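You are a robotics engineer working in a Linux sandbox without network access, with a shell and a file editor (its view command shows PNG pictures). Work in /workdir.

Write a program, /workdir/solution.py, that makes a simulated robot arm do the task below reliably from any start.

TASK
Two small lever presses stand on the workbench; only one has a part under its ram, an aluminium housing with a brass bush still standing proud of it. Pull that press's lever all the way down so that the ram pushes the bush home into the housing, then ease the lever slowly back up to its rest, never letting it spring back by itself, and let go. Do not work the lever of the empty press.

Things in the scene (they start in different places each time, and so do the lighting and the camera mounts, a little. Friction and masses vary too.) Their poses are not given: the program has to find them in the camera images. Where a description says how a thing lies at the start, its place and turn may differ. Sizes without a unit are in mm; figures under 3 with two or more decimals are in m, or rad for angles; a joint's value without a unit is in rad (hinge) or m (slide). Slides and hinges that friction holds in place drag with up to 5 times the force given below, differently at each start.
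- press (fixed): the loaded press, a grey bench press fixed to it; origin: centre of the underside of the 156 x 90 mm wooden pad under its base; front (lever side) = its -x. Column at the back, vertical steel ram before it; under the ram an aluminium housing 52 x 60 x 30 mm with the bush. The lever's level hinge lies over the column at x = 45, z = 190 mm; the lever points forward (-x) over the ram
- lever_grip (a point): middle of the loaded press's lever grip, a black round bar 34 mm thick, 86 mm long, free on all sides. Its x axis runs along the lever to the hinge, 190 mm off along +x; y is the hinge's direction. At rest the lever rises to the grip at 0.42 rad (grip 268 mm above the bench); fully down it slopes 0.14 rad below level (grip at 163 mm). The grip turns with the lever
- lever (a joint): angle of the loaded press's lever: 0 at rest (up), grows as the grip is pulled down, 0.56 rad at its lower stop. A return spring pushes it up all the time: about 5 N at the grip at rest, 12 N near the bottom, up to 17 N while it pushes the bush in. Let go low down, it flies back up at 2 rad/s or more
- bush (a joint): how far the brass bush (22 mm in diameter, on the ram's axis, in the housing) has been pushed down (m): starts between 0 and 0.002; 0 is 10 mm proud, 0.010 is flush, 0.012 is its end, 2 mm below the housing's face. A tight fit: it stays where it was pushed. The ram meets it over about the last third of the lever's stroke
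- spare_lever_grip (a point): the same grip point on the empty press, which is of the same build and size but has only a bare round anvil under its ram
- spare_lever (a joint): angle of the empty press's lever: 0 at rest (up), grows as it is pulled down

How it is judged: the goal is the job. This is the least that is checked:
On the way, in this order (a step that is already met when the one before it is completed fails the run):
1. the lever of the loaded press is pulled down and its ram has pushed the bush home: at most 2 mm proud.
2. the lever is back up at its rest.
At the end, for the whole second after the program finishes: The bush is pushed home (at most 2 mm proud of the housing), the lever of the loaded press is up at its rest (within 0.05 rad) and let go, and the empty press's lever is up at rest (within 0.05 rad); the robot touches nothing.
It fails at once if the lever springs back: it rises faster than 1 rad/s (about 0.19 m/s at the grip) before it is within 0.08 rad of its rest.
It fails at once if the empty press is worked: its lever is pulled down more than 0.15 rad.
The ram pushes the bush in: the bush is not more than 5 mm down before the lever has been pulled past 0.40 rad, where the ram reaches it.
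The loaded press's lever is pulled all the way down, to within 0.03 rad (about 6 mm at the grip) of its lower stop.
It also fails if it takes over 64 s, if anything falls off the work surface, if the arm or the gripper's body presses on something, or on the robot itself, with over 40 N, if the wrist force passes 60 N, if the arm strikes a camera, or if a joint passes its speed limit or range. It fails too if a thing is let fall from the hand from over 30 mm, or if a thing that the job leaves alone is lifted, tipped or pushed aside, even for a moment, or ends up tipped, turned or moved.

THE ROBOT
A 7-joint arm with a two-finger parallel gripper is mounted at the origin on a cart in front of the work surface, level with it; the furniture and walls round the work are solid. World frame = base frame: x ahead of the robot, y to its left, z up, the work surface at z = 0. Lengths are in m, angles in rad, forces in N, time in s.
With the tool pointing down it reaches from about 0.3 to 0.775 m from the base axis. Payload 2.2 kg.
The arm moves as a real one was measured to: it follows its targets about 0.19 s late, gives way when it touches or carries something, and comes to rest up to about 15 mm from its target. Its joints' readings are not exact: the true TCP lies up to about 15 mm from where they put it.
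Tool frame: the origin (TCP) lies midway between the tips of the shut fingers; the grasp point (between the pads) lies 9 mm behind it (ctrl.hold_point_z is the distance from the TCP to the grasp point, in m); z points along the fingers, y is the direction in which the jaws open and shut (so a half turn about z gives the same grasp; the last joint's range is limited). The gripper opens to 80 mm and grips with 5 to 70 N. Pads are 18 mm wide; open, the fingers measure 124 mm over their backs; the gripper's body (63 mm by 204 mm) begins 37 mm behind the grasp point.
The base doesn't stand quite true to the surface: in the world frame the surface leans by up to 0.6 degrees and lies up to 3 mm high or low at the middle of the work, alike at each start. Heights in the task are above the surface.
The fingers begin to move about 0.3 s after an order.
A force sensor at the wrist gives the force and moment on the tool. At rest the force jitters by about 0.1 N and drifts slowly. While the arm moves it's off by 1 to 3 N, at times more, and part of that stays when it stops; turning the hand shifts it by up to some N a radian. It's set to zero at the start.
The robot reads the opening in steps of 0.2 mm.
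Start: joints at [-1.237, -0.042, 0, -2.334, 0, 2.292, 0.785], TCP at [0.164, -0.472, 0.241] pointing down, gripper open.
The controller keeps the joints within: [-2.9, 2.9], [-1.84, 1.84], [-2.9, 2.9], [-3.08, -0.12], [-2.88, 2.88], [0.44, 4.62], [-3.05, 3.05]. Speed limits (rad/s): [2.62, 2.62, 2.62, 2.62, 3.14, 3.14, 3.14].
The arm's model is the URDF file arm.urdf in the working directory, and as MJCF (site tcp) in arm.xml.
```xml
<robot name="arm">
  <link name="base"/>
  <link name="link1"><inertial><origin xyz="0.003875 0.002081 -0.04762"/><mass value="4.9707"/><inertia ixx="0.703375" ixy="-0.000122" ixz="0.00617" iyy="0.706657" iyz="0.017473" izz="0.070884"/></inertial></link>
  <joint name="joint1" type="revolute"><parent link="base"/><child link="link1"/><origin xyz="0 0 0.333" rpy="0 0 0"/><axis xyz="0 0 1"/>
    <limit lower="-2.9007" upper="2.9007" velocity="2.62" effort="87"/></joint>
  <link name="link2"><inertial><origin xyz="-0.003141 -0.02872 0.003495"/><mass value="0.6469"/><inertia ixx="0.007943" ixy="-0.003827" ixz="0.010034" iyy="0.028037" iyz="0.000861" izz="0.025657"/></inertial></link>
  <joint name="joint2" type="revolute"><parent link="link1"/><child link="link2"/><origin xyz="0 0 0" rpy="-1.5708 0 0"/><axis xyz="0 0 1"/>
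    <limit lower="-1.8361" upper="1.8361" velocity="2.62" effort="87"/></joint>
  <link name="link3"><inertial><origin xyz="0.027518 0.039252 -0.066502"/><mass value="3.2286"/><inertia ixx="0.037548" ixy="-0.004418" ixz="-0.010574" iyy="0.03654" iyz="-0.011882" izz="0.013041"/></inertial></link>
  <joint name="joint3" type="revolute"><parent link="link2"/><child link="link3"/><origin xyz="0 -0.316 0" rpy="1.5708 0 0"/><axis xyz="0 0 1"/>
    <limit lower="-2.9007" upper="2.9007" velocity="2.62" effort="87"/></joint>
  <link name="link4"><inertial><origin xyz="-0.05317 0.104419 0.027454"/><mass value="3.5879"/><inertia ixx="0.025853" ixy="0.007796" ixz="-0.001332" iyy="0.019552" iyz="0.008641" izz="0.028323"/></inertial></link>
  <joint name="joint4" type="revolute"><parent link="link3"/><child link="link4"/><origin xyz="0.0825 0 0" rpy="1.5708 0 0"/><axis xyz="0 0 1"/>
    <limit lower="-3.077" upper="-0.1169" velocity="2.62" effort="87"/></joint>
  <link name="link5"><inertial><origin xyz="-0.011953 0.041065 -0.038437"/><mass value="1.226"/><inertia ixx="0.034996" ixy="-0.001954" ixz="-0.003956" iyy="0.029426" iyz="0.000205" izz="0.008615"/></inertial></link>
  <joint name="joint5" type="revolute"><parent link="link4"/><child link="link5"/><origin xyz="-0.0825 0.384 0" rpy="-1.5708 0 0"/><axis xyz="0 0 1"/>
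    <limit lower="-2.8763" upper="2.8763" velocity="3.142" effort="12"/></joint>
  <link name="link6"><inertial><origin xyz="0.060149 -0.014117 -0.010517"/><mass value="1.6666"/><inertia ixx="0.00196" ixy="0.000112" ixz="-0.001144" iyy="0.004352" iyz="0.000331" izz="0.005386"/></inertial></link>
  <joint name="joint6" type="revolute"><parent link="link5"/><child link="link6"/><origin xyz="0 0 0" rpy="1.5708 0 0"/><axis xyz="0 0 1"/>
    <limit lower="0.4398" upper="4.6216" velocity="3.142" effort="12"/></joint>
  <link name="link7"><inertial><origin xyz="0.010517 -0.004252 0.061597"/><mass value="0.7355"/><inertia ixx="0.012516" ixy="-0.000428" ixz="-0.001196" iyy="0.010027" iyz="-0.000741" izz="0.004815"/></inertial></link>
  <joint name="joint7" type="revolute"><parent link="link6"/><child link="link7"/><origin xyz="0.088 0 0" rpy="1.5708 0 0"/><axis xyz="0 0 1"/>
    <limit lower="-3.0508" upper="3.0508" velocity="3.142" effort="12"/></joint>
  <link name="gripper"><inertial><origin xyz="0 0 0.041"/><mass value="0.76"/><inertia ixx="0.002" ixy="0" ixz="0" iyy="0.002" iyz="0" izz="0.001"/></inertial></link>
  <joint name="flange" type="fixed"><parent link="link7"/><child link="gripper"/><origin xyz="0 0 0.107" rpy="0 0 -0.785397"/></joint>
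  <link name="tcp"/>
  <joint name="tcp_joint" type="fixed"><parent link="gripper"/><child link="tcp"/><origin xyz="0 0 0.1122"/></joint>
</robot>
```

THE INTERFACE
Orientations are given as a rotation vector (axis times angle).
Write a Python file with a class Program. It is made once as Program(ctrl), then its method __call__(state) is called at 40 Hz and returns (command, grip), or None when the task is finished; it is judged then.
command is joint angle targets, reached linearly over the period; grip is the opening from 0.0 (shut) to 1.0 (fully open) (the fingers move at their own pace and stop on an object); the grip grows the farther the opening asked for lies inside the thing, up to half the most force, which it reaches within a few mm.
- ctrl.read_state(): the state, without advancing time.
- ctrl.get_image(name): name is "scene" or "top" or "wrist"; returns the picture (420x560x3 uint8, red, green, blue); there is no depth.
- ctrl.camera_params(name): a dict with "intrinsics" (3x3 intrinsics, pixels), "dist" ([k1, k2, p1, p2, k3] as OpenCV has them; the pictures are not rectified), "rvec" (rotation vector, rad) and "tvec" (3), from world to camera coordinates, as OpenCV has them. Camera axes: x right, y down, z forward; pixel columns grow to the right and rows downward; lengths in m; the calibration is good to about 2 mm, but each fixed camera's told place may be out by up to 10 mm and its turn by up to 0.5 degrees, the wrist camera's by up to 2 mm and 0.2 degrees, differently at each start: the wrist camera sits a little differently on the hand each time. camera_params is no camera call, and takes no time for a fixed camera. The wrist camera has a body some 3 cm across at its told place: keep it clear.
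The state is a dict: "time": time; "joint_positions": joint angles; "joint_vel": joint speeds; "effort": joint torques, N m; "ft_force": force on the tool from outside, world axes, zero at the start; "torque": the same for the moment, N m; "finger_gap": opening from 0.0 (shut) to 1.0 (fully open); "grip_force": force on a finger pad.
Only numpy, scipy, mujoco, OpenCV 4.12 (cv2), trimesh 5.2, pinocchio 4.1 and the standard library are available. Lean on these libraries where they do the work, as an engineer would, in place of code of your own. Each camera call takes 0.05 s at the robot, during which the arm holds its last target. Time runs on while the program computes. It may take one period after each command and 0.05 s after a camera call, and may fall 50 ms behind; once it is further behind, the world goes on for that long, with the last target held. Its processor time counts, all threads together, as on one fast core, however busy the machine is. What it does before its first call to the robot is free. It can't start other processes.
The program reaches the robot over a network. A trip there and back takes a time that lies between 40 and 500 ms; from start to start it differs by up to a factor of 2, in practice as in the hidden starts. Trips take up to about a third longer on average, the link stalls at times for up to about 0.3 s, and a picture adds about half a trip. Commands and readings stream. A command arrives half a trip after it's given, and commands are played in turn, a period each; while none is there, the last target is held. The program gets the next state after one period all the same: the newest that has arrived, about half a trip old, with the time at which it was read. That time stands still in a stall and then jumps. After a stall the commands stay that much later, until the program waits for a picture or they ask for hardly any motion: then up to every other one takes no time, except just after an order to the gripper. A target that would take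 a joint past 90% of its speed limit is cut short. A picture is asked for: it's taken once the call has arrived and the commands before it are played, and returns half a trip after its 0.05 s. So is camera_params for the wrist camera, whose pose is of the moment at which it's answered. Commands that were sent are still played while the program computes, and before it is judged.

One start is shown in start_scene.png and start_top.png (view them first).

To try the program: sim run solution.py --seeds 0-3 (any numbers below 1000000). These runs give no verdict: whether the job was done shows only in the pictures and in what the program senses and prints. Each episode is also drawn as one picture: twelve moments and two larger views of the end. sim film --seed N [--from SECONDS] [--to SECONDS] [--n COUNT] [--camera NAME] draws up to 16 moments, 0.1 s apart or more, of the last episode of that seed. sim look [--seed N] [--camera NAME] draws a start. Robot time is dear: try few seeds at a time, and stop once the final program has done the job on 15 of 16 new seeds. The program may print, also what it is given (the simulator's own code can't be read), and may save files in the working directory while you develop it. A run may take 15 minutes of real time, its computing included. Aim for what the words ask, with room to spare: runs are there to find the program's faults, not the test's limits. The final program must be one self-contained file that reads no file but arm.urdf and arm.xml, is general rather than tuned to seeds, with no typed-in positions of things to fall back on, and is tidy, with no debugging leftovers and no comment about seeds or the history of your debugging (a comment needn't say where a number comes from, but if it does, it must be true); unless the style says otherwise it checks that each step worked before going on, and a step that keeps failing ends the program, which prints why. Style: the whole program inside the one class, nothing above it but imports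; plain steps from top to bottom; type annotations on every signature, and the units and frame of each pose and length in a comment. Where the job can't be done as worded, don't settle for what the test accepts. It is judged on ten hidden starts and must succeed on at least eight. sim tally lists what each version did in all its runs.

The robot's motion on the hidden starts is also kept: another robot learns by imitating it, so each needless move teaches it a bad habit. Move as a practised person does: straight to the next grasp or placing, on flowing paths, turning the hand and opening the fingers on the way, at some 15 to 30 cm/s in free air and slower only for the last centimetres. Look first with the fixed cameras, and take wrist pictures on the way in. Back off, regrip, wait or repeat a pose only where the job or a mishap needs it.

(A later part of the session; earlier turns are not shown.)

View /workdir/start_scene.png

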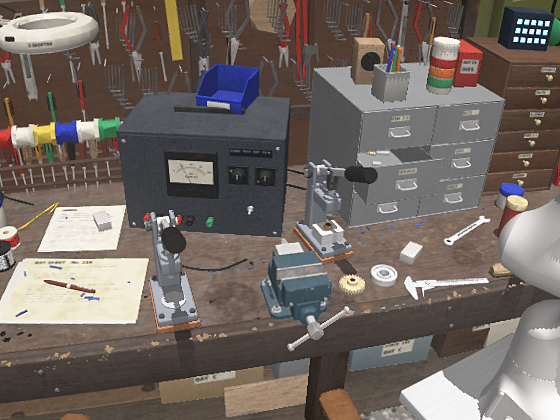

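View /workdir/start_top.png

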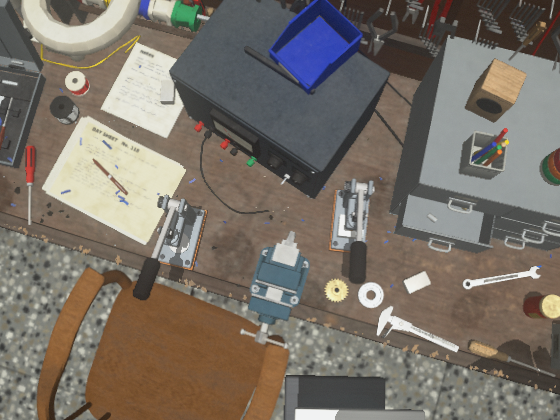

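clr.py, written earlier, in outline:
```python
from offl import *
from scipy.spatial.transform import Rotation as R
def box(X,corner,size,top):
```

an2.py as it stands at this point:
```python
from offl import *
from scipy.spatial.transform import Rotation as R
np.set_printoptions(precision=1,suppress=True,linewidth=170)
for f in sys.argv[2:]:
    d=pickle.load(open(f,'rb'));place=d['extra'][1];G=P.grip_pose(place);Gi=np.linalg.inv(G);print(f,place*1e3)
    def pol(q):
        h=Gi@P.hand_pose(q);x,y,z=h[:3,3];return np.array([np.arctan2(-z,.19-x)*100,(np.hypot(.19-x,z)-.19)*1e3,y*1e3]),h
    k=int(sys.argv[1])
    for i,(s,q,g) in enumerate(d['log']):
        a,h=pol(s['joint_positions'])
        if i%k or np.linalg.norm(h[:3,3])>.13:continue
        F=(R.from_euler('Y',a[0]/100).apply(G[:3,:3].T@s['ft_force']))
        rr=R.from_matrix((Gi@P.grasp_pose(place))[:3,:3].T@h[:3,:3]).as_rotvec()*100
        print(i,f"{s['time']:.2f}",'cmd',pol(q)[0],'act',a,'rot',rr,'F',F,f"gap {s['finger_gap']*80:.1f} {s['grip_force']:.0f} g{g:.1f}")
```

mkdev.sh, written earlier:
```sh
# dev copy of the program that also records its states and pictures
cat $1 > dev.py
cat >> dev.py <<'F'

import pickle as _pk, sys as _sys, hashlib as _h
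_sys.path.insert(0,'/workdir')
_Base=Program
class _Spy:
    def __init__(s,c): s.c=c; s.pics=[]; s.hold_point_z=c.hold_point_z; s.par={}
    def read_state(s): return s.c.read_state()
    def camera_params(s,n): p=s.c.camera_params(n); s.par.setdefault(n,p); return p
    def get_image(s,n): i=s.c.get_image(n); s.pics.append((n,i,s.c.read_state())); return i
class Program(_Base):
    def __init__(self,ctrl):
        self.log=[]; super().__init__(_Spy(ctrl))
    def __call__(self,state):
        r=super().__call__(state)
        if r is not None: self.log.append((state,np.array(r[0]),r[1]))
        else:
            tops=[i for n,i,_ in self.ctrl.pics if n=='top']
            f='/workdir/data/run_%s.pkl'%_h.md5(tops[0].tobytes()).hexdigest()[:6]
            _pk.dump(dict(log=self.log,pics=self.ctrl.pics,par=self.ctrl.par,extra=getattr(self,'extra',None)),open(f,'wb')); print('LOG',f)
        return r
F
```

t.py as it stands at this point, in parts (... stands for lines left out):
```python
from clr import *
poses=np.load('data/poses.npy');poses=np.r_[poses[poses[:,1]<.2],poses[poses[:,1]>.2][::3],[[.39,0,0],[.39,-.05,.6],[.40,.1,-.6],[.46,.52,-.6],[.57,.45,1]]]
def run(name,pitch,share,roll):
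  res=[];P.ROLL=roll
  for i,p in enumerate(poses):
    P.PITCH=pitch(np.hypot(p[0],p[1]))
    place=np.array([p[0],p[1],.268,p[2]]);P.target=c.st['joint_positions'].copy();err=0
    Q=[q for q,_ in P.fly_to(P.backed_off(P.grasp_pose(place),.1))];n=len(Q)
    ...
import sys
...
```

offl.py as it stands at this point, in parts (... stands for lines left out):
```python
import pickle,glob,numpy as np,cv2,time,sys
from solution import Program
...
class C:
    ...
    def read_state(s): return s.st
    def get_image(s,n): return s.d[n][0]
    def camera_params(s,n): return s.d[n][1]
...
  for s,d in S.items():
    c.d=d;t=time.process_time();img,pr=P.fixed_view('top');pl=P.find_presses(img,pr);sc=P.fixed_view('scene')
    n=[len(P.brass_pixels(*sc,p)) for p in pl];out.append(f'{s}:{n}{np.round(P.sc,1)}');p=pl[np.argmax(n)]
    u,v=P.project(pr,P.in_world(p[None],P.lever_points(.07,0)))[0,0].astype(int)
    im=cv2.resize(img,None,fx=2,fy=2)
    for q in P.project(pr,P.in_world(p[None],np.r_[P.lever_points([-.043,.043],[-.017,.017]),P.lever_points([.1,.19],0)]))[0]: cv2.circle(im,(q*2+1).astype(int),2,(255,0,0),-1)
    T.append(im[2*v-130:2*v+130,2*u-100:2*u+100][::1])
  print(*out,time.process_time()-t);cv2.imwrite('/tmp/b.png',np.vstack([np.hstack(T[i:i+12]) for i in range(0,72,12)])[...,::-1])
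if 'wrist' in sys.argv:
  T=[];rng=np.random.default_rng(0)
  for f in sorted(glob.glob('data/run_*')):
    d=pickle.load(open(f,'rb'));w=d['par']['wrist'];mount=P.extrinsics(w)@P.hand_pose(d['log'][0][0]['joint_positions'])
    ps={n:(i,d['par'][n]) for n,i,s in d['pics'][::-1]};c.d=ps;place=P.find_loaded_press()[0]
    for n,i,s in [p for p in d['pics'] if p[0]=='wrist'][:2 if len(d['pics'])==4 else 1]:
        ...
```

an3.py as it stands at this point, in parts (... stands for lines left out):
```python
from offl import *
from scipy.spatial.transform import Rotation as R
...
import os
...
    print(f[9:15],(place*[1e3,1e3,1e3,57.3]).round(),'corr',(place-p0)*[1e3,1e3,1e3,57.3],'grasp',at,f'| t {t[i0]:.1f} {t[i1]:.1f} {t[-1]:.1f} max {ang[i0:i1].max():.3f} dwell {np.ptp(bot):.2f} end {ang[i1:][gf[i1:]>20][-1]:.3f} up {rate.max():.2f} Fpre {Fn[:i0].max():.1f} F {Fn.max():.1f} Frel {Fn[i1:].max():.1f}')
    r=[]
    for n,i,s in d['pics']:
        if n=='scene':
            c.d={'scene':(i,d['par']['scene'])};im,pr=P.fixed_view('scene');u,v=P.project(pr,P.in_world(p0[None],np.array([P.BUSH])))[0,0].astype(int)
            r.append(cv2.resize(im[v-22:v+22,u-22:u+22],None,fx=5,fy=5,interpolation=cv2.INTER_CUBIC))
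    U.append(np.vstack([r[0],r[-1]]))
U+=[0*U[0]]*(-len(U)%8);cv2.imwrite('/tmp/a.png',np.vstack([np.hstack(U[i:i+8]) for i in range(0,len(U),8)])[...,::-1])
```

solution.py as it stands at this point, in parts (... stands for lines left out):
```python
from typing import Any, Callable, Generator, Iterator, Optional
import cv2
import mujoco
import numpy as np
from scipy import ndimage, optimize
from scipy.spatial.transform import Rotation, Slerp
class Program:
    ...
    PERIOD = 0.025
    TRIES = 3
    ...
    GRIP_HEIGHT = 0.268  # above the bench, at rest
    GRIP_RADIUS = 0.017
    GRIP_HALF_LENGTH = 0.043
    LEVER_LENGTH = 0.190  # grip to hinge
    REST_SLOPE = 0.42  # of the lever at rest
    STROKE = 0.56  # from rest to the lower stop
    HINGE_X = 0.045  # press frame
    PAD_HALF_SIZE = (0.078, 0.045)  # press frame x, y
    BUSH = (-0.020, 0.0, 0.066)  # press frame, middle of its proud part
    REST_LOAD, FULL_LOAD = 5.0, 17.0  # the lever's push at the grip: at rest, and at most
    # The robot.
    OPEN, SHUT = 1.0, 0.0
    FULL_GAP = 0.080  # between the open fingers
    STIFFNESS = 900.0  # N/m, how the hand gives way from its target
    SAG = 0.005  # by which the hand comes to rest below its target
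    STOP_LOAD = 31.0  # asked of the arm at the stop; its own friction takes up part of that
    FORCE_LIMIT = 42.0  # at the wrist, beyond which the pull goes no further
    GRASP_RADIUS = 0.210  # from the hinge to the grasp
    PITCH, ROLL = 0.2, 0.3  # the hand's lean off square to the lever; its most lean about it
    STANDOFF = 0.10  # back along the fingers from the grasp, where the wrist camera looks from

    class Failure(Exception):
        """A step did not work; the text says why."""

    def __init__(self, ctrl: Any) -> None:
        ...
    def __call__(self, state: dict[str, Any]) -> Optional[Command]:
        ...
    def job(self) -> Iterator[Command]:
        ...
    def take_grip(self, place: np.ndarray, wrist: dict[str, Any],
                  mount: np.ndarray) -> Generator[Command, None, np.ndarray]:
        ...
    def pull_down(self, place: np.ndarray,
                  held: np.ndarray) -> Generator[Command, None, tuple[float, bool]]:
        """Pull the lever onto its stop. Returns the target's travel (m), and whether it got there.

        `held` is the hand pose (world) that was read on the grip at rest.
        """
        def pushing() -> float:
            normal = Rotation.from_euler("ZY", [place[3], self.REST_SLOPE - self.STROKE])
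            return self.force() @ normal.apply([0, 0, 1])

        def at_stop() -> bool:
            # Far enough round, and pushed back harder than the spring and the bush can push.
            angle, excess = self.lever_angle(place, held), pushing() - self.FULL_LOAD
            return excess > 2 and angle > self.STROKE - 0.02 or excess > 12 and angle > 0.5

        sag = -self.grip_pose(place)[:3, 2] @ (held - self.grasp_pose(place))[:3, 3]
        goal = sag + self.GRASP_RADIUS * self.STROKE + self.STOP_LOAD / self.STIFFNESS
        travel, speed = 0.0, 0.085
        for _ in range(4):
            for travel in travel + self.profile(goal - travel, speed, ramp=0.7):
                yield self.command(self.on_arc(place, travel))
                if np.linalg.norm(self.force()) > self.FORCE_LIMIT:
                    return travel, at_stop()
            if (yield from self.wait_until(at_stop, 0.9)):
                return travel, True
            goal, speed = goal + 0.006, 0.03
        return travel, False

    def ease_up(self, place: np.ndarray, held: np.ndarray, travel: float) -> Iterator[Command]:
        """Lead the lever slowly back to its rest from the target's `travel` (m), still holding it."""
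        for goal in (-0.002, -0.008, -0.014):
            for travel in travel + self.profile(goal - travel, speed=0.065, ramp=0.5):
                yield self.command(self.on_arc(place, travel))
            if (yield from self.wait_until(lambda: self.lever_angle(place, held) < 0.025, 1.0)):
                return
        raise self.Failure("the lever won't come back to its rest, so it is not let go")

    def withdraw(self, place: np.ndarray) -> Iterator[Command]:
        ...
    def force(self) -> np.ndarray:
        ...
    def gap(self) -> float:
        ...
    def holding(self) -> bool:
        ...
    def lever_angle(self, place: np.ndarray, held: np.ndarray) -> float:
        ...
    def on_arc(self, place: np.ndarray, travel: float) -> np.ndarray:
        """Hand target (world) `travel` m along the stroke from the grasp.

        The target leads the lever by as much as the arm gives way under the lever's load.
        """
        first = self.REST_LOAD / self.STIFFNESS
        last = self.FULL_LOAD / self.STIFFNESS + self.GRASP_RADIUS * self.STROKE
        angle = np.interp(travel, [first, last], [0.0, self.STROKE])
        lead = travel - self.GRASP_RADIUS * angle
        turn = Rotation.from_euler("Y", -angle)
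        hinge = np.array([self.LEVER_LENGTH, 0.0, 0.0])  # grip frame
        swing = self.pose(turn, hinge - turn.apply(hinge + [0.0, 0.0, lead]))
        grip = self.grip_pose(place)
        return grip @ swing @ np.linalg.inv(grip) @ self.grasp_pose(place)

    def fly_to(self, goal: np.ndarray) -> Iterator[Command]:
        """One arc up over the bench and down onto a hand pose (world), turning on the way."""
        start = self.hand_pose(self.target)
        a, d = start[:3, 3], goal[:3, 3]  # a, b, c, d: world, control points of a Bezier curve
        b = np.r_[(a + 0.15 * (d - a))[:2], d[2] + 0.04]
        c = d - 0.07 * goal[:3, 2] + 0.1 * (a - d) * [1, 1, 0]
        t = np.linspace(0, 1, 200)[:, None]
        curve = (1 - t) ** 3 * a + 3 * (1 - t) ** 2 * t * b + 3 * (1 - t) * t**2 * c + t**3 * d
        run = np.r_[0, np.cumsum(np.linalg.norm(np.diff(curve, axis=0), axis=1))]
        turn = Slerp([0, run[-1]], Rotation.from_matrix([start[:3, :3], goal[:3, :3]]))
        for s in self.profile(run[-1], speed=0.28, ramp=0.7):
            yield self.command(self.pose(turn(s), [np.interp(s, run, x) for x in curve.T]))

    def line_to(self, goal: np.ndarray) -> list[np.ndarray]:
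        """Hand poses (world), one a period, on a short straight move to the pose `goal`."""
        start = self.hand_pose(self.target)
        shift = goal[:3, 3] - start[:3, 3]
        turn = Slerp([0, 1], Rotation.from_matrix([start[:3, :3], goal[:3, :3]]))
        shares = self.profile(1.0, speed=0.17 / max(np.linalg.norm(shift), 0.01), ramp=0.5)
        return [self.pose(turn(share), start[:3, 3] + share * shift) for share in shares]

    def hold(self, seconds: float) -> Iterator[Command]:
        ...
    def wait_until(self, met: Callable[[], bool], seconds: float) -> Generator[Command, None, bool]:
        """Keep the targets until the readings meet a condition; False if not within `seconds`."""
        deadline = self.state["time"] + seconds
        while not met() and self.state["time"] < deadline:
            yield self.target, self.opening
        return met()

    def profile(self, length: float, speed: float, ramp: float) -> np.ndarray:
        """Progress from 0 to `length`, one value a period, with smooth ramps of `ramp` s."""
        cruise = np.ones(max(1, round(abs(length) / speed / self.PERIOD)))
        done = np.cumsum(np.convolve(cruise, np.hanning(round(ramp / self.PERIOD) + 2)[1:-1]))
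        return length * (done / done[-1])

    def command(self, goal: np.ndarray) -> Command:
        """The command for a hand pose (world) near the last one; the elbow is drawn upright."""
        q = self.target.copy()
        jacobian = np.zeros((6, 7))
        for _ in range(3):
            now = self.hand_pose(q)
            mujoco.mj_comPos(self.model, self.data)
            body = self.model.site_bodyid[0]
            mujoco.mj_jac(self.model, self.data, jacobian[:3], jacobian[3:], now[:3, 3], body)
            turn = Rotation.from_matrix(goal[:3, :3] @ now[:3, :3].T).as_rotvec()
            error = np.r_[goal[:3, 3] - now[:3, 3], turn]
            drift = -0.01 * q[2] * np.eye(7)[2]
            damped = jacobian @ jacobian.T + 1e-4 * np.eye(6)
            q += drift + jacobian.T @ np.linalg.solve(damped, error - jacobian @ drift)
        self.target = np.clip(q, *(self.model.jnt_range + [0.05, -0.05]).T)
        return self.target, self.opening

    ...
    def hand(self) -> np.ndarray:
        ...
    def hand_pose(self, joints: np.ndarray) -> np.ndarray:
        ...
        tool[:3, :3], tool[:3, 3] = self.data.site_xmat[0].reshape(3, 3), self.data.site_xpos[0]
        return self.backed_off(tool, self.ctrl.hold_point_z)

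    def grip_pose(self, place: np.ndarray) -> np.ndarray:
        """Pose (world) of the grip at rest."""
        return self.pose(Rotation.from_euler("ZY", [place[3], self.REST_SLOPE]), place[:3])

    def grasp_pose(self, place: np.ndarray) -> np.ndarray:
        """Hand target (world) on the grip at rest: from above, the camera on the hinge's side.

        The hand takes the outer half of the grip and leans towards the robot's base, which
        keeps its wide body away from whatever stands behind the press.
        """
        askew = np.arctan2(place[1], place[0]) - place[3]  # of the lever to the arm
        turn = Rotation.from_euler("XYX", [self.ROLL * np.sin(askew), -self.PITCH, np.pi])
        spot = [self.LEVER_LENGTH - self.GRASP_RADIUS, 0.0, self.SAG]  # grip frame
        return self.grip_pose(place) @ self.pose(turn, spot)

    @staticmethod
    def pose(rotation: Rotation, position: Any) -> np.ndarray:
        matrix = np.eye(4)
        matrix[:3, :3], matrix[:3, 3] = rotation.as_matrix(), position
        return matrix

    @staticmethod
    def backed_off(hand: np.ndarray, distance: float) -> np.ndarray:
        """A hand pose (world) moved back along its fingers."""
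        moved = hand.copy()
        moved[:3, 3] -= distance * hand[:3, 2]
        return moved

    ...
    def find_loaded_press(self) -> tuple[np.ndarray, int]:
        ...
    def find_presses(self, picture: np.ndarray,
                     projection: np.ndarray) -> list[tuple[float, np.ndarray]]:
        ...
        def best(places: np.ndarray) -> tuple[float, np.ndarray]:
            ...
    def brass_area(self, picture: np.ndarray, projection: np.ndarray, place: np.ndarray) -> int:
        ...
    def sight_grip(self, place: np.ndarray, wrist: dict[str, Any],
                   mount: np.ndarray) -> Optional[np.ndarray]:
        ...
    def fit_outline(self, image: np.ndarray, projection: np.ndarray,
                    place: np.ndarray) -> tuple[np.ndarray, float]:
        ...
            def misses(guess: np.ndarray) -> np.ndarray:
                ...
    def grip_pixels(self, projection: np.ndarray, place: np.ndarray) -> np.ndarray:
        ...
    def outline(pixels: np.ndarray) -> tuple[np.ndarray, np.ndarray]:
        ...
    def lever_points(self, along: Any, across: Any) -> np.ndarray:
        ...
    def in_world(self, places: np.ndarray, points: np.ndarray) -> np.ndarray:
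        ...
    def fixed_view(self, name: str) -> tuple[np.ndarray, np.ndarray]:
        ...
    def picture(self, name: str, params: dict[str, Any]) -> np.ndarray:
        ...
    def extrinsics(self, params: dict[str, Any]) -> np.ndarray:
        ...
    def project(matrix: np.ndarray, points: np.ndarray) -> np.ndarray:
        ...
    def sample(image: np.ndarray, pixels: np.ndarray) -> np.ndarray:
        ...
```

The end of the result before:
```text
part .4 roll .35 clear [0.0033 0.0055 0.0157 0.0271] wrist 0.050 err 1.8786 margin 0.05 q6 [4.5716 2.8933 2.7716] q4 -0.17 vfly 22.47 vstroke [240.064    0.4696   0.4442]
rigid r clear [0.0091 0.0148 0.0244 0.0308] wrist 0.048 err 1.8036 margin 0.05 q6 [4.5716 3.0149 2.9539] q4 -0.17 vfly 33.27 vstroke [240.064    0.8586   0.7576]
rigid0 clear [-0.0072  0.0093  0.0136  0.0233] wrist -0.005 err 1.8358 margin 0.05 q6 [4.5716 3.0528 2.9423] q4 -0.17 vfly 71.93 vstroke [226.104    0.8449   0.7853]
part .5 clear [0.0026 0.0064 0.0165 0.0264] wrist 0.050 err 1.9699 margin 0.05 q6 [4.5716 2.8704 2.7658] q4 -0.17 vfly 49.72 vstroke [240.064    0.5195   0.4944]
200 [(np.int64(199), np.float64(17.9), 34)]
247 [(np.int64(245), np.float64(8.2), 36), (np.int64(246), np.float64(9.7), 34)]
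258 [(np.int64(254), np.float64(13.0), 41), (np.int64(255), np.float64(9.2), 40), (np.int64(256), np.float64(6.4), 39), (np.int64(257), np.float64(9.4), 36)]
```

```bash
cd /workdir; python - <<'E'
s=open('solution.py').read()
a=s.index("    def grasp_pose");b=s.index("    @staticmethod\n    def pose")
s=s[:a]+'''    def grasp_pose(self, place: np.ndarray, angle: float = 0.0) -> np.ndarray:
        """Hand target (world) on the grip at a lever angle: from above, camera on the hinge's side.

        The hand takes the outer half of the grip and leans towards the robot's base, which keeps
        its wide body away from whatever stands behind the press. On a near press it turns less
        than the lever does, or the wrist would go through its straight, singular pose.
        """
        askew = np.arctan2(place[1], place[0]) - place[3]  # of the lever to the arm
        turn_less = np.interp(np.hypot(place[0], place[1]), [0.42, 0.58], [0.6, 0.0])
        lean = Rotation.from_euler(
            "XYX", [self.ROLL * np.sin(askew), turn_less * angle - self.PITCH, np.pi])
        swing = self.pose(Rotation.from_euler("Y", -angle), [self.LEVER_LENGTH, 0.0, 0.0])
        return self.grip_pose(place) @ swing @ self.pose(lean, [-self.GRASP_RADIUS, 0.0, self.SAG])

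'''+s[b:]
a=s.index("        lead = travel - self.GRASP");b=s.index("    def fly_to")
s=s[:a]+'''        hand = self.grasp_pose(place, angle)
        hand[:3, 3] -= (travel - self.GRASP_RADIUS * angle) * self.lever_up(place, angle)
        return hand

'''+s[b:]
s=s.replace('''    def grasp_pose(''','''    def lever_up(self, place: np.ndarray, angle: float) -> np.ndarray:
        """Direction (world) in which the spring pushes the grip at a lever angle."""
        return Rotation.from_euler("ZY", [place[3], self.REST_SLOPE - angle]).apply([0.0, 0.0, 1.0])

    def grasp_pose(''')
a=s.index("        def pushing()");b=s.index("    def ease_up")
s=s[:a]+'''        def at_stop() -> bool:
            # Far enough round, and pushed back harder than the spring and the bush can push.
            angle = self.lever_angle(place, held)
            excess = self.force() @ self.lever_up(place, self.STROKE) - self.FULL_LOAD
            return (excess > 2 and angle > self.STROKE - 0.02) or (excess > 12 and angle > 0.5)

        sag = (self.grasp_pose(place) - held)[:3, 3] @ self.lever_up(place, 0.0)
        stroke = sag + self.GRASP_RADIUS * self.STROKE + self.STOP_LOAD / self.STIFFNESS
        firm = self.profile((stroke - 0.024, 0.09), (0.024, 0.035), ramp=0.4)
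        further = self.profile((0.006, 0.035), ramp=0.2)
        travel = 0.0
        for pull in (firm, further, further, further):
            for travel in travel + pull:
                yield self.command(self.on_arc(place, travel))
                if np.linalg.norm(self.force()) > self.FORCE_LIMIT:
                    return travel, at_stop()
            if (yield from self.wait_until(at_stop, 0.9)):
                return travel, True
        return travel, False

'''+s[b:]
s=s.replace("travel + self.profile(goal - travel, speed=0.065, ramp=0.5)","travel - self.profile((travel - goal, 0.07), ramp=0.4)")
s=s.replace("self.profile(run[-1], speed=0.28, ramp=0.7)","self.profile((run[-1], 0.28), ramp=0.7)")
s=s.replace("self.profile(1.0, speed=0.17 / max(np.linalg.norm(shift), 0.01), ramp=0.5)","self.profile((1.0, 0.17 / max(np.linalg.norm(shift), 0.01)), ramp=0.5)")
a=s.index("    def profile");b=s.index("    def command")
s=s[:a]+'''    def profile(self, *legs: tuple[float, float], ramp: float) -> np.ndarray:
        """Progress, one value a period, over legs of (length, speed), blended over `ramp` s."""
        counts = [max(1, round(length / speed / self.PERIOD)) for length, speed in legs]
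        steps = np.repeat([length / count for (length, _), count in zip(legs, counts)], counts)
        window = np.hanning(round(ramp / self.PERIOD) + 2)[1:-1]
        return np.cumsum(np.convolve(steps, window / window.sum()))

'''+s[b:]
s=s.replace("1e-4 * np.eye(6)","1e-3 * np.eye(6)")
s=s.replace("        self.target = np.clip(q,","        q = self.target + np.clip(q - self.target, -self.JOINT_STEP, self.JOINT_STEP)\n        self.target = np.clip(q,")
s=s.replace("    SAG =","    JOINT_STEP = 1.6 * PERIOD  # the most a joint target changes in a period\n    SAG =")
open('solution.py','w').write(s)
E
cat > t.py <<'E'
from clr import *
poses=np.load('data/poses.npy');print(np.sort(np.hypot(*poses[:,:2].T))[[0,1,2,-3,-2,-1]]);poses=np.r_[poses,[[.39,0,0],[.39,-.05,.6],[.40,.1,-.6],[.46,.52,-.6],[.57,.45,1],[.6,.38,.5],[.58,.42,-.3]]];res=[]
for i,p in enumerate(poses):
    place=np.array([p[0],p[1],.268,p[2]]);P.target=c.st['joint_positions'].copy();err=0
    g=P.backed_off(P.grasp_pose(place),.1);Q=[q for q,_ in P.fly_to(g)];n=len(Q);e0=np.abs(P.hand_pose(Q[-1])-g).max()
    Q+=[P.command(h)[0] for h in P.line_to(P.grasp_pose(place))];n2=len(Q)
    for t in P.profile((.126,.09),(.028,.035),ramp=.4):
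        h=P.on_arc(place,t);Q.append(P.command(h)[0]);err=max(err,np.abs(P.hand_pose(Q[-1])-h).max())
    Q=np.array(Q);dd=[];dw=[]
    for k in list(range(n//2,len(Q),6))+[len(Q)-1]:
        h=P.hand_pose(Q[k]);h[2,3]+=.031*max(0,k-n2)/(len(Q)-n2);X=pts@h[:3,:3].T+h[:3,3];dd.append(dist(X).min());dw.append(dist(np.r_[P.data.xpos[5:8],[h[:3,3]-.13*h[:3,2]]]).min()-.06)
    m=np.minimum(Q-P.model.jnt_range[:,0],P.model.jnt_range[:,1]-Q);v=np.abs(np.diff(Q,axis=0))*40
    res.append([i//2,*p,min(dd),min(dw),e0,err,m.min(),Q[:,5].max(),Q[:,3].max(),v[:n].max(),v[n2:].max()])
res=np.array(res);print('seed x y yaw clear wrist e0 err margin q6 q4 vfly vstroke');print(res[-7:]);res=res[:-7]
for k,sg in((4,1),(9,-1),(10,-1),(12,-1)):print(res[np.argsort(sg*res[:,k])[:4]])
E
python t.py
```

```text
[0.4129 0.4169 0.4169 0.6851 0.6852 0.6856]
Traceback (most recent call last):
  File "/workdir/t.py", line 5, in <module>
    g=P.backed_off(P.grasp_pose(place),.1);Q=[q for q,_ in P.fly_to(g)];n=len(Q);e0=np.abs(P.hand_pose(Q[-1])-g).max()
                                                           ~~~~~~~~^^^
  File "/workdir/solution.py", line 215, in fly_to
    yield self.command(self.pose(turn(s), [np.interp(s, run, x) for x in curve.T]))
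                                 ~~~~^^^
  File "scipy/spatial/transform/_rotation.pyx", line 3816, in scipy.spatial.transform._rotation.Slerp.__call__
ValueError: Interpolation times must be within the range [0.0, 0.8964065398453844], both inclusive.
```

```bash
cd /workdir; python - <<'E'
s=open('solution.py').read()
s=s.replace("        return np.cumsum(np.convolve(steps, window / window.sum()))\n","        done = np.cumsum(np.convolve(steps, window))\n        return done / done[-1] * sum(length for length, _ in legs)\n")
open('solution.py','w').write(s)
E
python t.py
```

```text
[0.4129 0.4169 0.4169 0.6851 0.6852 0.6856]
seed x y yaw clear wrist e0 err margin q6 q4 vfly vstroke
[[72.      0.39    0.      0.      0.1303  0.1675  0.      0.      0.216   2.7258 -2.2652  0.5777  0.5212]
 [72.      0.39   -0.05    0.6     0.0999  0.1664  0.      0.      0.1826  2.8751 -2.334   0.6338  0.4894]
 [73.      0.4     0.1    -0.6     0.171   0.2052  0.      0.      0.2398  2.903  -2.3338  0.5849  0.4953]
 [73.      0.46    0.52   -0.6     0.2615  0.312   0.      0.      0.2194  2.6975 -1.7769  1.0214  0.5589]
 [74.      0.57    0.45    1.      0.2151  0.2561  0.0066  1.6002  0.05    2.292  -0.1669  1.6     1.6   ]
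 [74.      0.6     0.38    0.5     0.1724  0.2057  0.0059  1.1757  0.05    2.292  -0.1669  1.6     1.6   ]
 [75.      0.58    0.42   -0.3     0.1821  0.2202  0.      0.      0.5853  2.8796 -1.3565  0.8662  0.608 ]]
[[60.      0.4905 -0.0676  0.7127  0.0094  0.0839  0.      0.      0.4132  3.0487 -2.2071  0.5484  0.5532]
 [10.      0.52   -0.0355  0.2858  0.0161  0.067   0.      0.      0.4879  2.9696 -1.9042  0.5101  0.6701]
 [68.      0.5194 -0.0084  0.2298  0.0256  0.0727  0.      0.      0.4875  2.9496 -1.8807  0.5244  0.6749]
 [ 1.      0.4703 -0.0233  0.797   0.0309  0.1046  0.      0.      0.3608  3.0084 -2.28    0.5996  0.5244]]
[[67.      0.4596  0.3543  0.0647  0.2228  0.259   0.      0.      0.5588  3.0913 -1.7799  0.7604  0.7598]
 [25.      0.5057  0.2908 -0.1367  0.1859  0.2203  0.      0.      0.615   3.0891 -1.8031  0.6799  0.833 ]
 [52.      0.4196  0.398   0.0444  0.2494  0.2889  0.      0.      0.5145  3.0889 -1.8532  0.8076  0.961 ]
 [39.      0.4676  0.3473 -0.0604  0.2171  0.255   0.      0.      0.5654  3.0886 -1.8289  0.7364  0.9104]]
[[ 7.      0.543   0.3741  0.1171  0.1866  0.221   0.      0.      0.5944  2.9698 -1.3333  0.9071  0.7405]
 [59.      0.506   0.362   0.6203  0.2133  0.2502  0.      0.      0.5489  2.9971 -1.3758  0.9273  0.7878]
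 [50.      0.4922  0.3858  0.8821  0.2346  0.2736  0.      0.      0.503   3.0004 -1.3898  0.9361  0.7786]
 [51.      0.5547  0.2878  0.2254  0.1654  0.1956  0.      0.      0.6329  3.003  -1.4102  0.8383  0.7692]]
[[33.      0.4448  0.3672 -0.3302  0.2392  0.2804  0.      0.      0.4515  3.0209 -2.0215  0.7432  1.2958]
 [29.      0.3918  0.374  -0.1891  0.2646  0.3056  0.      0.      0.4955  3.0658 -2.1006  0.7498  1.2138]
 [36.      0.4756  0.3596 -0.2094  0.2173  0.257   0.      0.      0.5587  3.0581 -1.865   0.7351  0.9903]
 [47.      0.4678  0.395  -0.3382  0.2317  0.274   0.      0.      0.527   2.9946 -1.9071  0.772   0.9838]]
```

```bash
cd /workdir; python - <<'E'
s=open('solution.py').read()
s=s.replace("""On a near press it turns less
        than the lever does, or the wrist would go through its straight, singular pose.""","""It turns half as far as the
        lever does: a full turn would take the wrist through its straight, singular pose.""")
s=s.replace("        turn_less = np.interp(np.hypot(place[0], place[1]), [0.42, 0.58], [0.6, 0.0])\n","")
s=s.replace('''Rotation.from_euler(
            "XYX", [self.ROLL * np.sin(askew), turn_less * angle - self.PITCH, np.pi])''','''Rotation.from_euler("XYX", [self.ROLL * np.sin(askew), angle / 2 - self.PITCH, np.pi])''')
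s=s.replace("GRASP_RADIUS = 0.210","GRASP_RADIUS = 0.214").replace("PITCH, ROLL = 0.2, 0.3","PITCH, ROLL = 0.24, 0.28")
open('solution.py','w').write(s)
E
python t.py; sed -i 's/\.21-x/.214-x/' an3.py
python - <<'E'
s=open('/workdir/mkdev.sh').read()
s=s.replace("    def __call__(self,state):\n","""    def pull_down(self,*a):
        if PICS: self.ctrl.get_image('wrist')
        return (yield from super().pull_down(*a))
    def ease_up(self,*a):
        yield from super().ease_up(*a)
        if PICS: self.ctrl.get_image('wrist')
    def __call__(self,state):
""").replace("_Base=Program","_Base=Program; PICS=False")
open('/workdir/mkdev.sh','w').write(s)
E
mv data/run_* old/; bash mkdev.sh solution.py; sed -i 's/PICS=False/PICS=True/' dev.py; sim run dev.py --seeds 20; sim run dev.py --seeds 33;  sim run dev.py --seeds 60; python an3.py data/run_*
python - <<'E'
import pickle,glob,numpy as np,cv2
T=[np.vstack([i for n,i,s in pickle.load(open(f,'rb'))['pics'] if n=='wrist']) for f in glob.glob('/workdir/data/run_*')]
cv2.imwrite('/tmp/b.png',np.hstack(T)[...,::-1])
E
```

View /tmp/b.png

```text
[0.4129 0.4169 0.4169 0.6851 0.6852 0.6856]
seed x y yaw clear wrist e0 err margin q6 q4 vfly vstroke
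[[72.      0.39    0.      0.      0.1413  0.1834  0.      0.      0.1411  2.8615 -2.3076  0.5733  0.5999]
 [72.      0.39   -0.05    0.6     0.1062  0.1771  0.      0.      0.1258  3.0017 -2.334   0.6407  0.564 ]
 [73.      0.4     0.1    -0.6     0.1821  0.2219  0.      0.      0.1875  3.0237 -2.334   0.6045  0.5659]
 [73.      0.46    0.52   -0.6     0.267   0.318   0.      0.      0.4351  2.7322 -1.7533  1.1263  0.2669]
 [74.      0.57    0.45    1.      0.2166  0.2583  0.      0.      0.5078  2.4758 -0.6576  1.6     0.6293]
 [74.      0.6     0.38    0.5     0.1794  0.2118  0.      0.      0.5917  2.4784 -0.7483  1.4924  0.6202]
 [75.      0.58    0.42   -0.3     0.1912  0.2292  0.      0.      0.5742  2.6569 -1.3872  0.8526  0.4114]]
[[60.      0.4905 -0.0676  0.7127  0.0094  0.0819  0.      0.      0.4384  2.9572 -2.2291  0.5515  0.4613]
 [10.      0.52   -0.0355  0.2858  0.0152  0.0608  0.      0.      0.5473  2.7925 -1.9574  0.5005  0.4971]
 [68.      0.5194 -0.0084  0.2298  0.025   0.0672  0.      0.      0.546   2.7767 -1.9377  0.5055  0.5033]
 [ 1.      0.4703 -0.0233  0.797   0.0322  0.1055  0.      0.      0.3617  2.9805 -2.3009  0.6018  0.4778]]
[[52.      0.4183  0.1178 -0.608   0.1793  0.2185  0.      0.      0.2511  3.023  -2.334   0.6006  0.5343]
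 [35.      0.4531 -0.0643  0.709   0.047   0.1159  0.      0.      0.3203  2.9939 -2.334   0.5855  0.4877]
 [ 1.      0.4703 -0.0233  0.797   0.0322  0.1055  0.      0.      0.3617  2.9805 -2.3009  0.6018  0.4778]
 [70.      0.4212  0.0864 -0.5156  0.1553  0.1956  0.      0.      0.2434  2.9713 -2.3338  0.5767  0.5522]]
[[ 7.      0.543   0.3741  0.1171  0.1956  0.2296  0.      0.      0.5841  2.6354 -1.4088  0.8567  0.4785]
 [59.      0.506   0.362   0.6203  0.22    0.256   0.      0.      0.5432  2.6265 -1.4658  0.8598  0.5006]
 [50.      0.4922  0.3858  0.8821  0.2374  0.2773  0.      0.      0.5008  2.6343 -1.4754  0.8719  0.4997]
 [51.      0.5547  0.2878  0.2254  0.1739  0.2042  0.      0.      0.624   2.642  -1.4924  0.7827  0.4902]]
[[56.      0.4147  0.0423 -0.2094  0.134   0.1748  0.      0.      0.2191  2.875  -2.2662  0.5732  0.5776]
 [50.      0.4129 -0.0076  0.2334  0.1122  0.1606  0.      0.      0.2068  2.8701 -2.2725  0.5773  0.5732]
 [20.      0.422   0.0597 -0.1934  0.1377  0.1757  0.      0.      0.2468  2.8736 -2.2468  0.5677  0.5691]
 [48.      0.4202  0.0215  0.2938  0.1106  0.1602  0.      0.      0.2314  2.8641 -2.2517  0.5881  0.5668]]
seed 20: ran (15.23 s, 0.11 s of it while the program computed)
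  peaks (forces smoothed over 0.04 s; joint_speed as a share of its limit): {'wrist_N': 36.67, 'joint_speed': 0.21}
  printed:
    area 0; area 42; share 0.93; area 10; Done: the bush is home and the lever is back at its rest.
    LOG /workdir/data/run_a68af4.pkl
seed 20 drawn, picture: /workdir/pics/film_22_20.png
1 run
seed 33: ran (16.64 s, 0.11 s of it while the program computed)
  peaks (forces smoothed over 0.04 s; joint_speed as a share of its limit): {'wrist_N': 29.31, 'joint_speed': 0.2}
  printed:
    area 0; area 30; area 30; area 0; share 0.97; area 20; Done: the bush is home and the lever is back at its rest.
    LOG /workdir/data/run_122a43.pkl
seed 33 drawn, picture: /workdir/pics/film_23_33.png
1 run
seed 60: ran (16.45 s, 0.11 s of it while the program computed)
  peaks (forces smoothed over 0.04 s; joint_speed as a share of its limit): {'wrist_N': 28.24, 'joint_speed': 0.19}
  printed:
    area 35; area 0; area 35; area 0; share 0.97; area 7; Done: the bush is home and the lever is back at its rest.
    LOG /workdir/data/run_256ce7.pkl
seed 60 drawn, picture: /workdir/pics/film_24_60.png
1 run
a68af4 [435.  50. 274. -11.] corr [5.3 5.1 5.5 0.4] grasp [-25.    0.9   1.7] | t 6.1 11.7 13.7 max 0.569 dwell 1.05 end 0.004 up 0.37 Fpre 3.1 F 37.0 Frel 2.0
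122a43 [526. 109. 271. -29.] corr [ 8.3 -6.6  3.2 -0.7] grasp [-24.2   0.6   0.4] | t 7.0 12.9 15.0 max 0.560 dwell 1.07 end 0.001 up 0.34 Fpre 12.6 F 29.5 Frel 2.6
256ce7 [508. -79. 275.  41.] corr [-4.7 -5.   6.6 -0.8] grasp [-22.2   3.4   0.8] | t 6.5 12.6 14.8 max 0.564 dwell 1.26 end 0.010 up 0.32 Fpre 20.2 F 28.7 Frel 3.7
```

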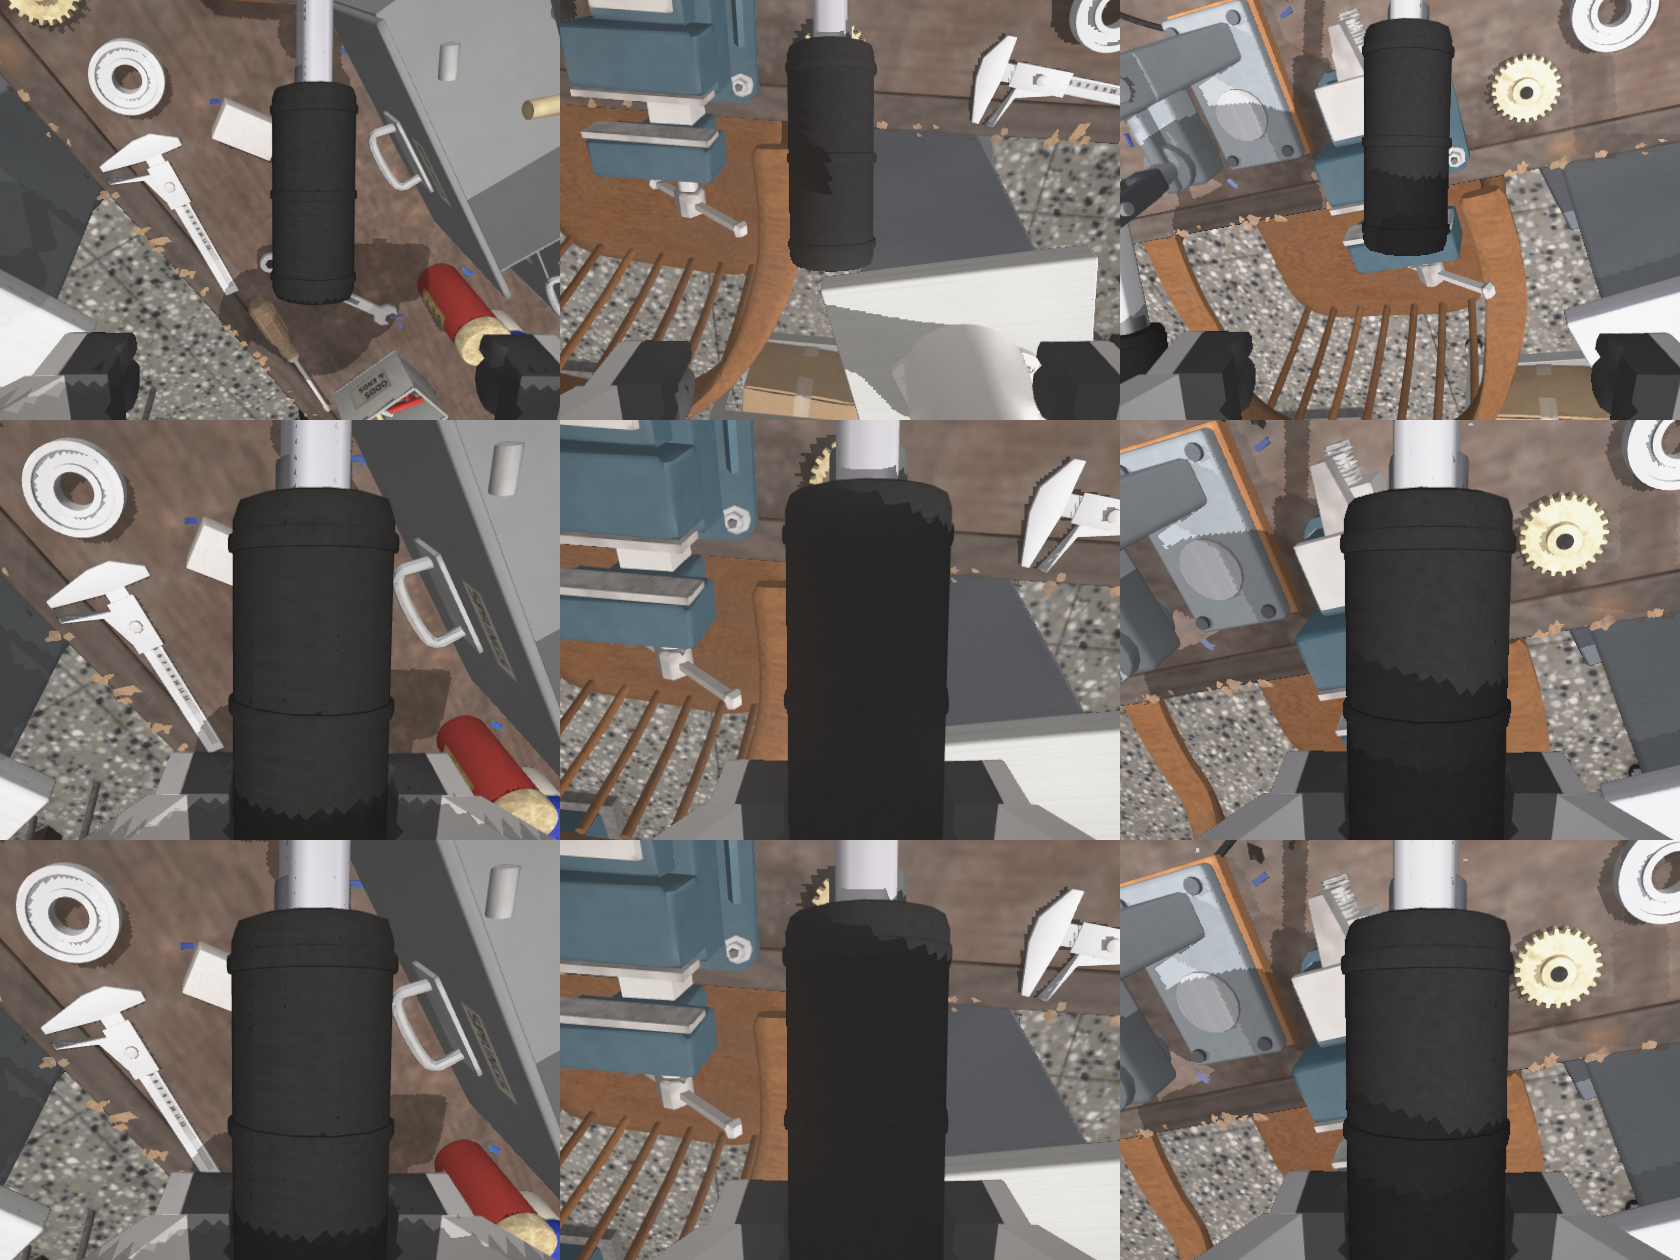

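```bash
cd /workdir; python an2.py 5 data/run_a68af4.pkl | sed -n 22,62p; cat > t4.py <<'E'
from offl import *
from scipy import ndimage
U=[]
for f in glob.glob('data/run_*')+glob.glob('old/run_*'):
    d=pickle.load(open(f,'rb'));sc=[i for n,i,s in d['pics'] if n=='scene']
    if len(sc)<2: continue
    c.d={n:(i,d['par'][n]) for n,i,s in d['pics'][::-1]};p0,_=P.find_loaded_press();r=[];o=[]
    for i in sc:
        c.d={'scene':(i,d['par']['scene'])};im,pr=P.fixed_view('scene');u,v=P.project(pr,P.in_world(p0[None],np.array([P.BUSH])))[0,0].astype(int)
        im=im[v-17:v+17,u-17:u+17];hsv=cv2.cvtColor(im.astype(np.float32)/255,cv2.COLOR_RGB2HSV);m=cv2.inRange(hsv,(30,.4,.2),(52,1,1))>0
        if not r:
            lab,_=ndimage.label(m);m0=lab==1+np.bincount(lab.ravel())[1:].argmax();zone=ndimage.binary_dilation(m0,iterations=3)
            rows=np.nonzero(m0)[0];zone2=ndimage.binary_dilation(m0,iterations=2)
        g=cv2.GaussianBlur(hsv[...,2],(0,0),1);k=np.unravel_index(np.where(zone2,g,9).argmin(),g.shape)
        o.append((int((m&zone).sum()),k[0].item(),k[1].item(),round(float(g[k]),2),int((m&m0).sum())))
        r.append(np.vstack([cv2.resize(im,None,fx=5,fy=5,interpolation=0),cv2.resize(np.where(m[...,None],np.uint8([255,0,255]),im),None,fx=5,fy=5,interpolation=0)]))
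    print(f,o,P.project(pr,P.in_world(p0[None],np.array([P.BUSH,np.add(P.BUSH,[0,0,-.01])])))[0,:,1]@[-1,1]);U.append(np.vstack(r))
cv2.imwrite('/tmp/a.png',np.hstack(U)[...,::-1])
E
python t4.py
```

View /tmp/a.png

```text
225 7.08 cmd [18.3 24.  -0. ] act [ 1.1 24.9  1.2] rot [ 0.8 -1.4 -0.5] F [-7.4 -1.7  4.5] gap 33.3 35 g0.0
230 7.21 cmd [23.6 24.1 -0. ] act [ 4.8 24.9  1.3] rot [ 0.8  0.5 -0.8] F [-7.5 -1.9  6.7] gap 33.3 35 g0.0
235 7.33 cmd [28.9 24.1 -0. ] act [ 9.2 24.8  1.5] rot [ 0.8  3.2 -1.1] F [-7.5 -1.6  5.6] gap 33.3 35 g0.0
240 7.46 cmd [34.2 24.1 -0. ] act [13.9 24.8  1.6] rot [ 0.8  5.8 -1.5] F [-7.6 -1.3  8.1] gap 33.3 35 g0.0
245 7.58 cmd [39.4 24.2 -0. ] act [19.1 24.7  1.8] rot [ 0.8  8.4 -1.8] F [-6.6 -2.8  7.2] gap 33.3 35 g0.0
250 7.71 cmd [44.7 24.2 -0. ] act [24.1 24.7  1.9] rot [ 0.9 11.2 -2.2] F [-6.  -1.1  8.1] gap 33.3 35 g0.0
255 7.83 cmd [50.  24.3 -0. ] act [28.4 24.7  2.1] rot [ 1.  14.3 -2.6] F [-4.8  0.1  8.7] gap 33.3 35 g0.0
260 7.95 cmd [55.3 24.4 -0. ] act [32.2 24.7  2.3] rot [ 1.1 17.  -3. ] F [-5.4 -0.4  9.1] gap 33.3 35 g0.0
265 8.07 cmd [59.6 24.4 -0. ] act [36.8 24.6  2.4] rot [ 1.2 19.6 -3.4] F [-5.1 -0.4 10.5] gap 33.3 35 g0.0
270 8.21 cmd [62.3 24.4 -0. ] act [42.  24.6  2.6] rot [ 1.2 22.3 -3.9] F [-6.4 -0.6 13.6] gap 33.3 35 g0.0
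275 8.33 cmd [64.4 24.8 -0. ] act [46.2 24.6  2.7] rot [ 1.3 24.7 -4.3] F [-7.2 -0.6 15. ] gap 33.3 35 g0.0
280 8.45 cmd [66.5 25.2 -0. ] act [50.  24.5  2.9] rot [ 1.3 26.8 -4.7] F [-5.8 -0.9 14.6] gap 33.3 35 g0.0
285 8.57 cmd [68.5 25.7 -0. ] act [53.2 24.5  2.9] rot [ 1.3 28.  -5.1] F [-5.7 -1.1 14. ] gap 33.3 35 g0.0
290 8.71 cmd [70.3 26.2 -0. ] act [55.9 24.4  3. ] rot [ 1.2 28.5 -5.2] F [-11.8  -4.1  31.5] gap 33.3 35 g0.0
295 8.83 cmd [71.1 26.5 -0. ] act [55.8 24.5  3. ] rot [ 1.4 28.7 -5.3] F [-10.   -2.6  26.1] gap 33.3 35 g0.0
300 8.95 cmd [71.2 26.5 -0. ] act [55.9 24.5  3. ] rot [ 1.5 29.  -5.3] F [-11.1  -3.4  29.7] gap 33.3 35 g0.0
305 9.07 cmd [70.7 26.3 -0. ] act [55.9 24.5  3. ] rot [ 1.6 29.4 -5.3] F [-12.3  -4.   33.2] gap 33.3 35 g0.0
310 9.20 cmd [68.2 25.6 -0. ] act [56.  24.5  3. ] rot [ 1.7 29.5 -5.4] F [-12.3  -4.3  34.5] gap 33.3 35 g0.0
315 9.33 cmd [64.3 24.7 -0. ] act [56.  24.5  3. ] rot [ 1.8 29.5 -5.4] F [-12.3  -4.2  34.2] gap 33.3 35 g0.0
320 9.46 cmd [60.2 24.4 -0. ] act [56.  24.5  3. ] rot [ 1.8 29.5 -5.5] F [-12.3  -3.8  33.5] gap 33.3 35 g0.0
325 9.57 cmd [56.1 24.4 -0. ] act [55.8 24.5  3. ] rot [ 1.8 29.6 -5.5] F [-11.3  -3.3  28.7] gap 33.3 35 g0.0
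330 9.71 cmd [52.  24.3 -0. ] act [55.7 24.4  3. ] rot [ 1.6 29.7 -5.4] F [-9.1 -2.3 21.3] gap 33.3 35 g0.0
335 9.83 cmd [47.9 24.3 -0. ] act [55.5 24.5  3. ] rot [ 1.5 29.3 -5.4] F [-2.1  0.5 10.1] gap 33.3 35 g0.0
340 9.96 cmd [43.8 24.2 -0. ] act [54.8 24.4  2.9] rot [ 1.3 27.5 -5.2] F [-3.1  0.4  9.5] gap 33.3 35 g0.0
345 10.08 cmd [39.7 24.2 -0. ] act [52.6 24.4  2.8] rot [ 1.2 25.2 -5. ] F [-3.8 -0.3  8.2] gap 33.3 35 g0.0
350 10.20 cmd [35.6 24.2 -0. ] act [49.3 24.4  2.7] rot [ 1.2 23.2 -4.7] F [-3.   0.2  6.6] gap 33.3 35 g0.0
355 10.33 cmd [31.5 24.1 -0. ] act [45.1 24.4  2.6] rot [ 1.2 21.  -4.3] F [-1.4 -0.2  6.5] gap 33.3 35 g0.0
360 10.46 cmd [27.4 24.1 -0. ] act [41.4 24.4  2.4] rot [ 1.1 18.8 -3.9] F [-1.5  0.2  5.6] gap 33.3 35 g0.0
365 10.57 cmd [23.4 24.1 -0. ] act [38.2 24.4  2.3] rot [ 1.1 16.8 -3.6] F [-1.1  0.4  4.8] gap 33.3 35 g0.0
370 10.71 cmd [19.3 24.  -0. ] act [34.5 24.4  2.2] rot [ 1.  14.5 -3.2] F [-1.   0.3  4.2] gap 33.3 35 g0.0
375 10.82 cmd [15.2 24.  -0. ] act [31.1 24.4  2.1] rot [ 1.  12.7 -2.9] F [-1.9  0.1  3.5] gap 33.3 35 g0.0
380 10.96 cmd [11.1 24.  -0. ] act [27.  24.4  2. ] rot [ 1.  10.6 -2.5] F [-1.1 -0.6  2.3] gap 33.3 35 g0.0
385 11.08 cmd [ 7. 24.  0.] act [23.2 24.4  1.9] rot [ 0.9  8.7 -2.2] F [-2.  -1.   1.8] gap 33.3 35 g0.0
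390 11.20 cmd [ 2.9 24.   0. ] act [19.6 24.4  1.8] rot [ 0.9  7.  -1.8] F [-1.7 -0.3  3.1] gap 33.3 35 g0.0
395 11.33 cmd [-0.9 24.   0. ] act [15.3 24.5  1.6] rot [ 0.9  5.2 -1.5] F [-1.  -0.4  1.7] gap 33.3 35 g0.0
400 11.46 cmd [-3.  24.1  0. ] act [10.9 24.6  1.6] rot [ 1.   3.9 -1.1] F [ 2.  -1.   0.9] gap 33.3 35 g0.0
405 11.58 cmd [-3.3 24.1  0. ] act [ 6.5 24.7  1.5] rot [ 1.   2.6 -0.8] F [ 2.2 -0.8  1.4] gap 33.3 35 g0.0
410 11.70 cmd [-3.3 24.1  0. ] act [ 2.9 24.7  1.4] rot [ 1.   1.4 -0.5] F [ 1.2 -1.1  0.8] gap 33.3 35 g0.0
415 12.14 cmd [-3.3 24.1  0. ] act [-0.5 24.7  1.3] rot [ 1.   0.6 -0.2] F [-0.3 -1.4  0.8] gap 33.3 35 g1.0
420 12.62 cmd [-3.3 24.1  0. ] act [-0.5 24.7  1.3] rot [ 1.   0.6 -0.2] F [-0.6 -0.1 -0.2] gap 34.9 0 g1.0
425 12.72 cmd [-3.3 24.2 -0. ] act [-0.5 24.7  1.4] rot [ 1.   0.6 -0.2] F [-0.3 -0.6 -0.2] gap 44.0 0 g1.0
data/run_256ce7.pkl [(39, 17, 20, 0.31, 35), (13, 21, 19, 0.3, 12)] 3.2828551252206353
data/run_a68af4.pkl [(44, 14, 17, 0.34, 42), (16, 17, 16, 0.36, 15)] 3.422553626379596
data/run_122a43.pkl [(34, 16, 22, 0.39, 30), (20, 19, 23, 0.39, 16)] 3.31903932500623
old/run_256ce7.pkl [(39, 17, 20, 0.31, 35), (13, 21, 19, 0.3, 12)] 3.2828551252206353
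old/run_aa4dce.pkl [(47, 14, 18, 0.19, 44), (18, 18, 17, 0.2, 18)] 3.442529360265894
old/run_0f6d75.pkl [(42, 16, 18, 0.27, 39), (14, 19, 18, 0.23, 12)] 3.4425342819860987
old/run_b29bcd.pkl [(49, 16, 17, 0.27, 49), (27, 20, 17, 0.24, 23)] 3.59079793047772
old/run_c1d0b5.pkl [(43, 19, 24, 0.25, 43), (7, 23, 23, 0.22, 7)] 3.5882320385443904
```

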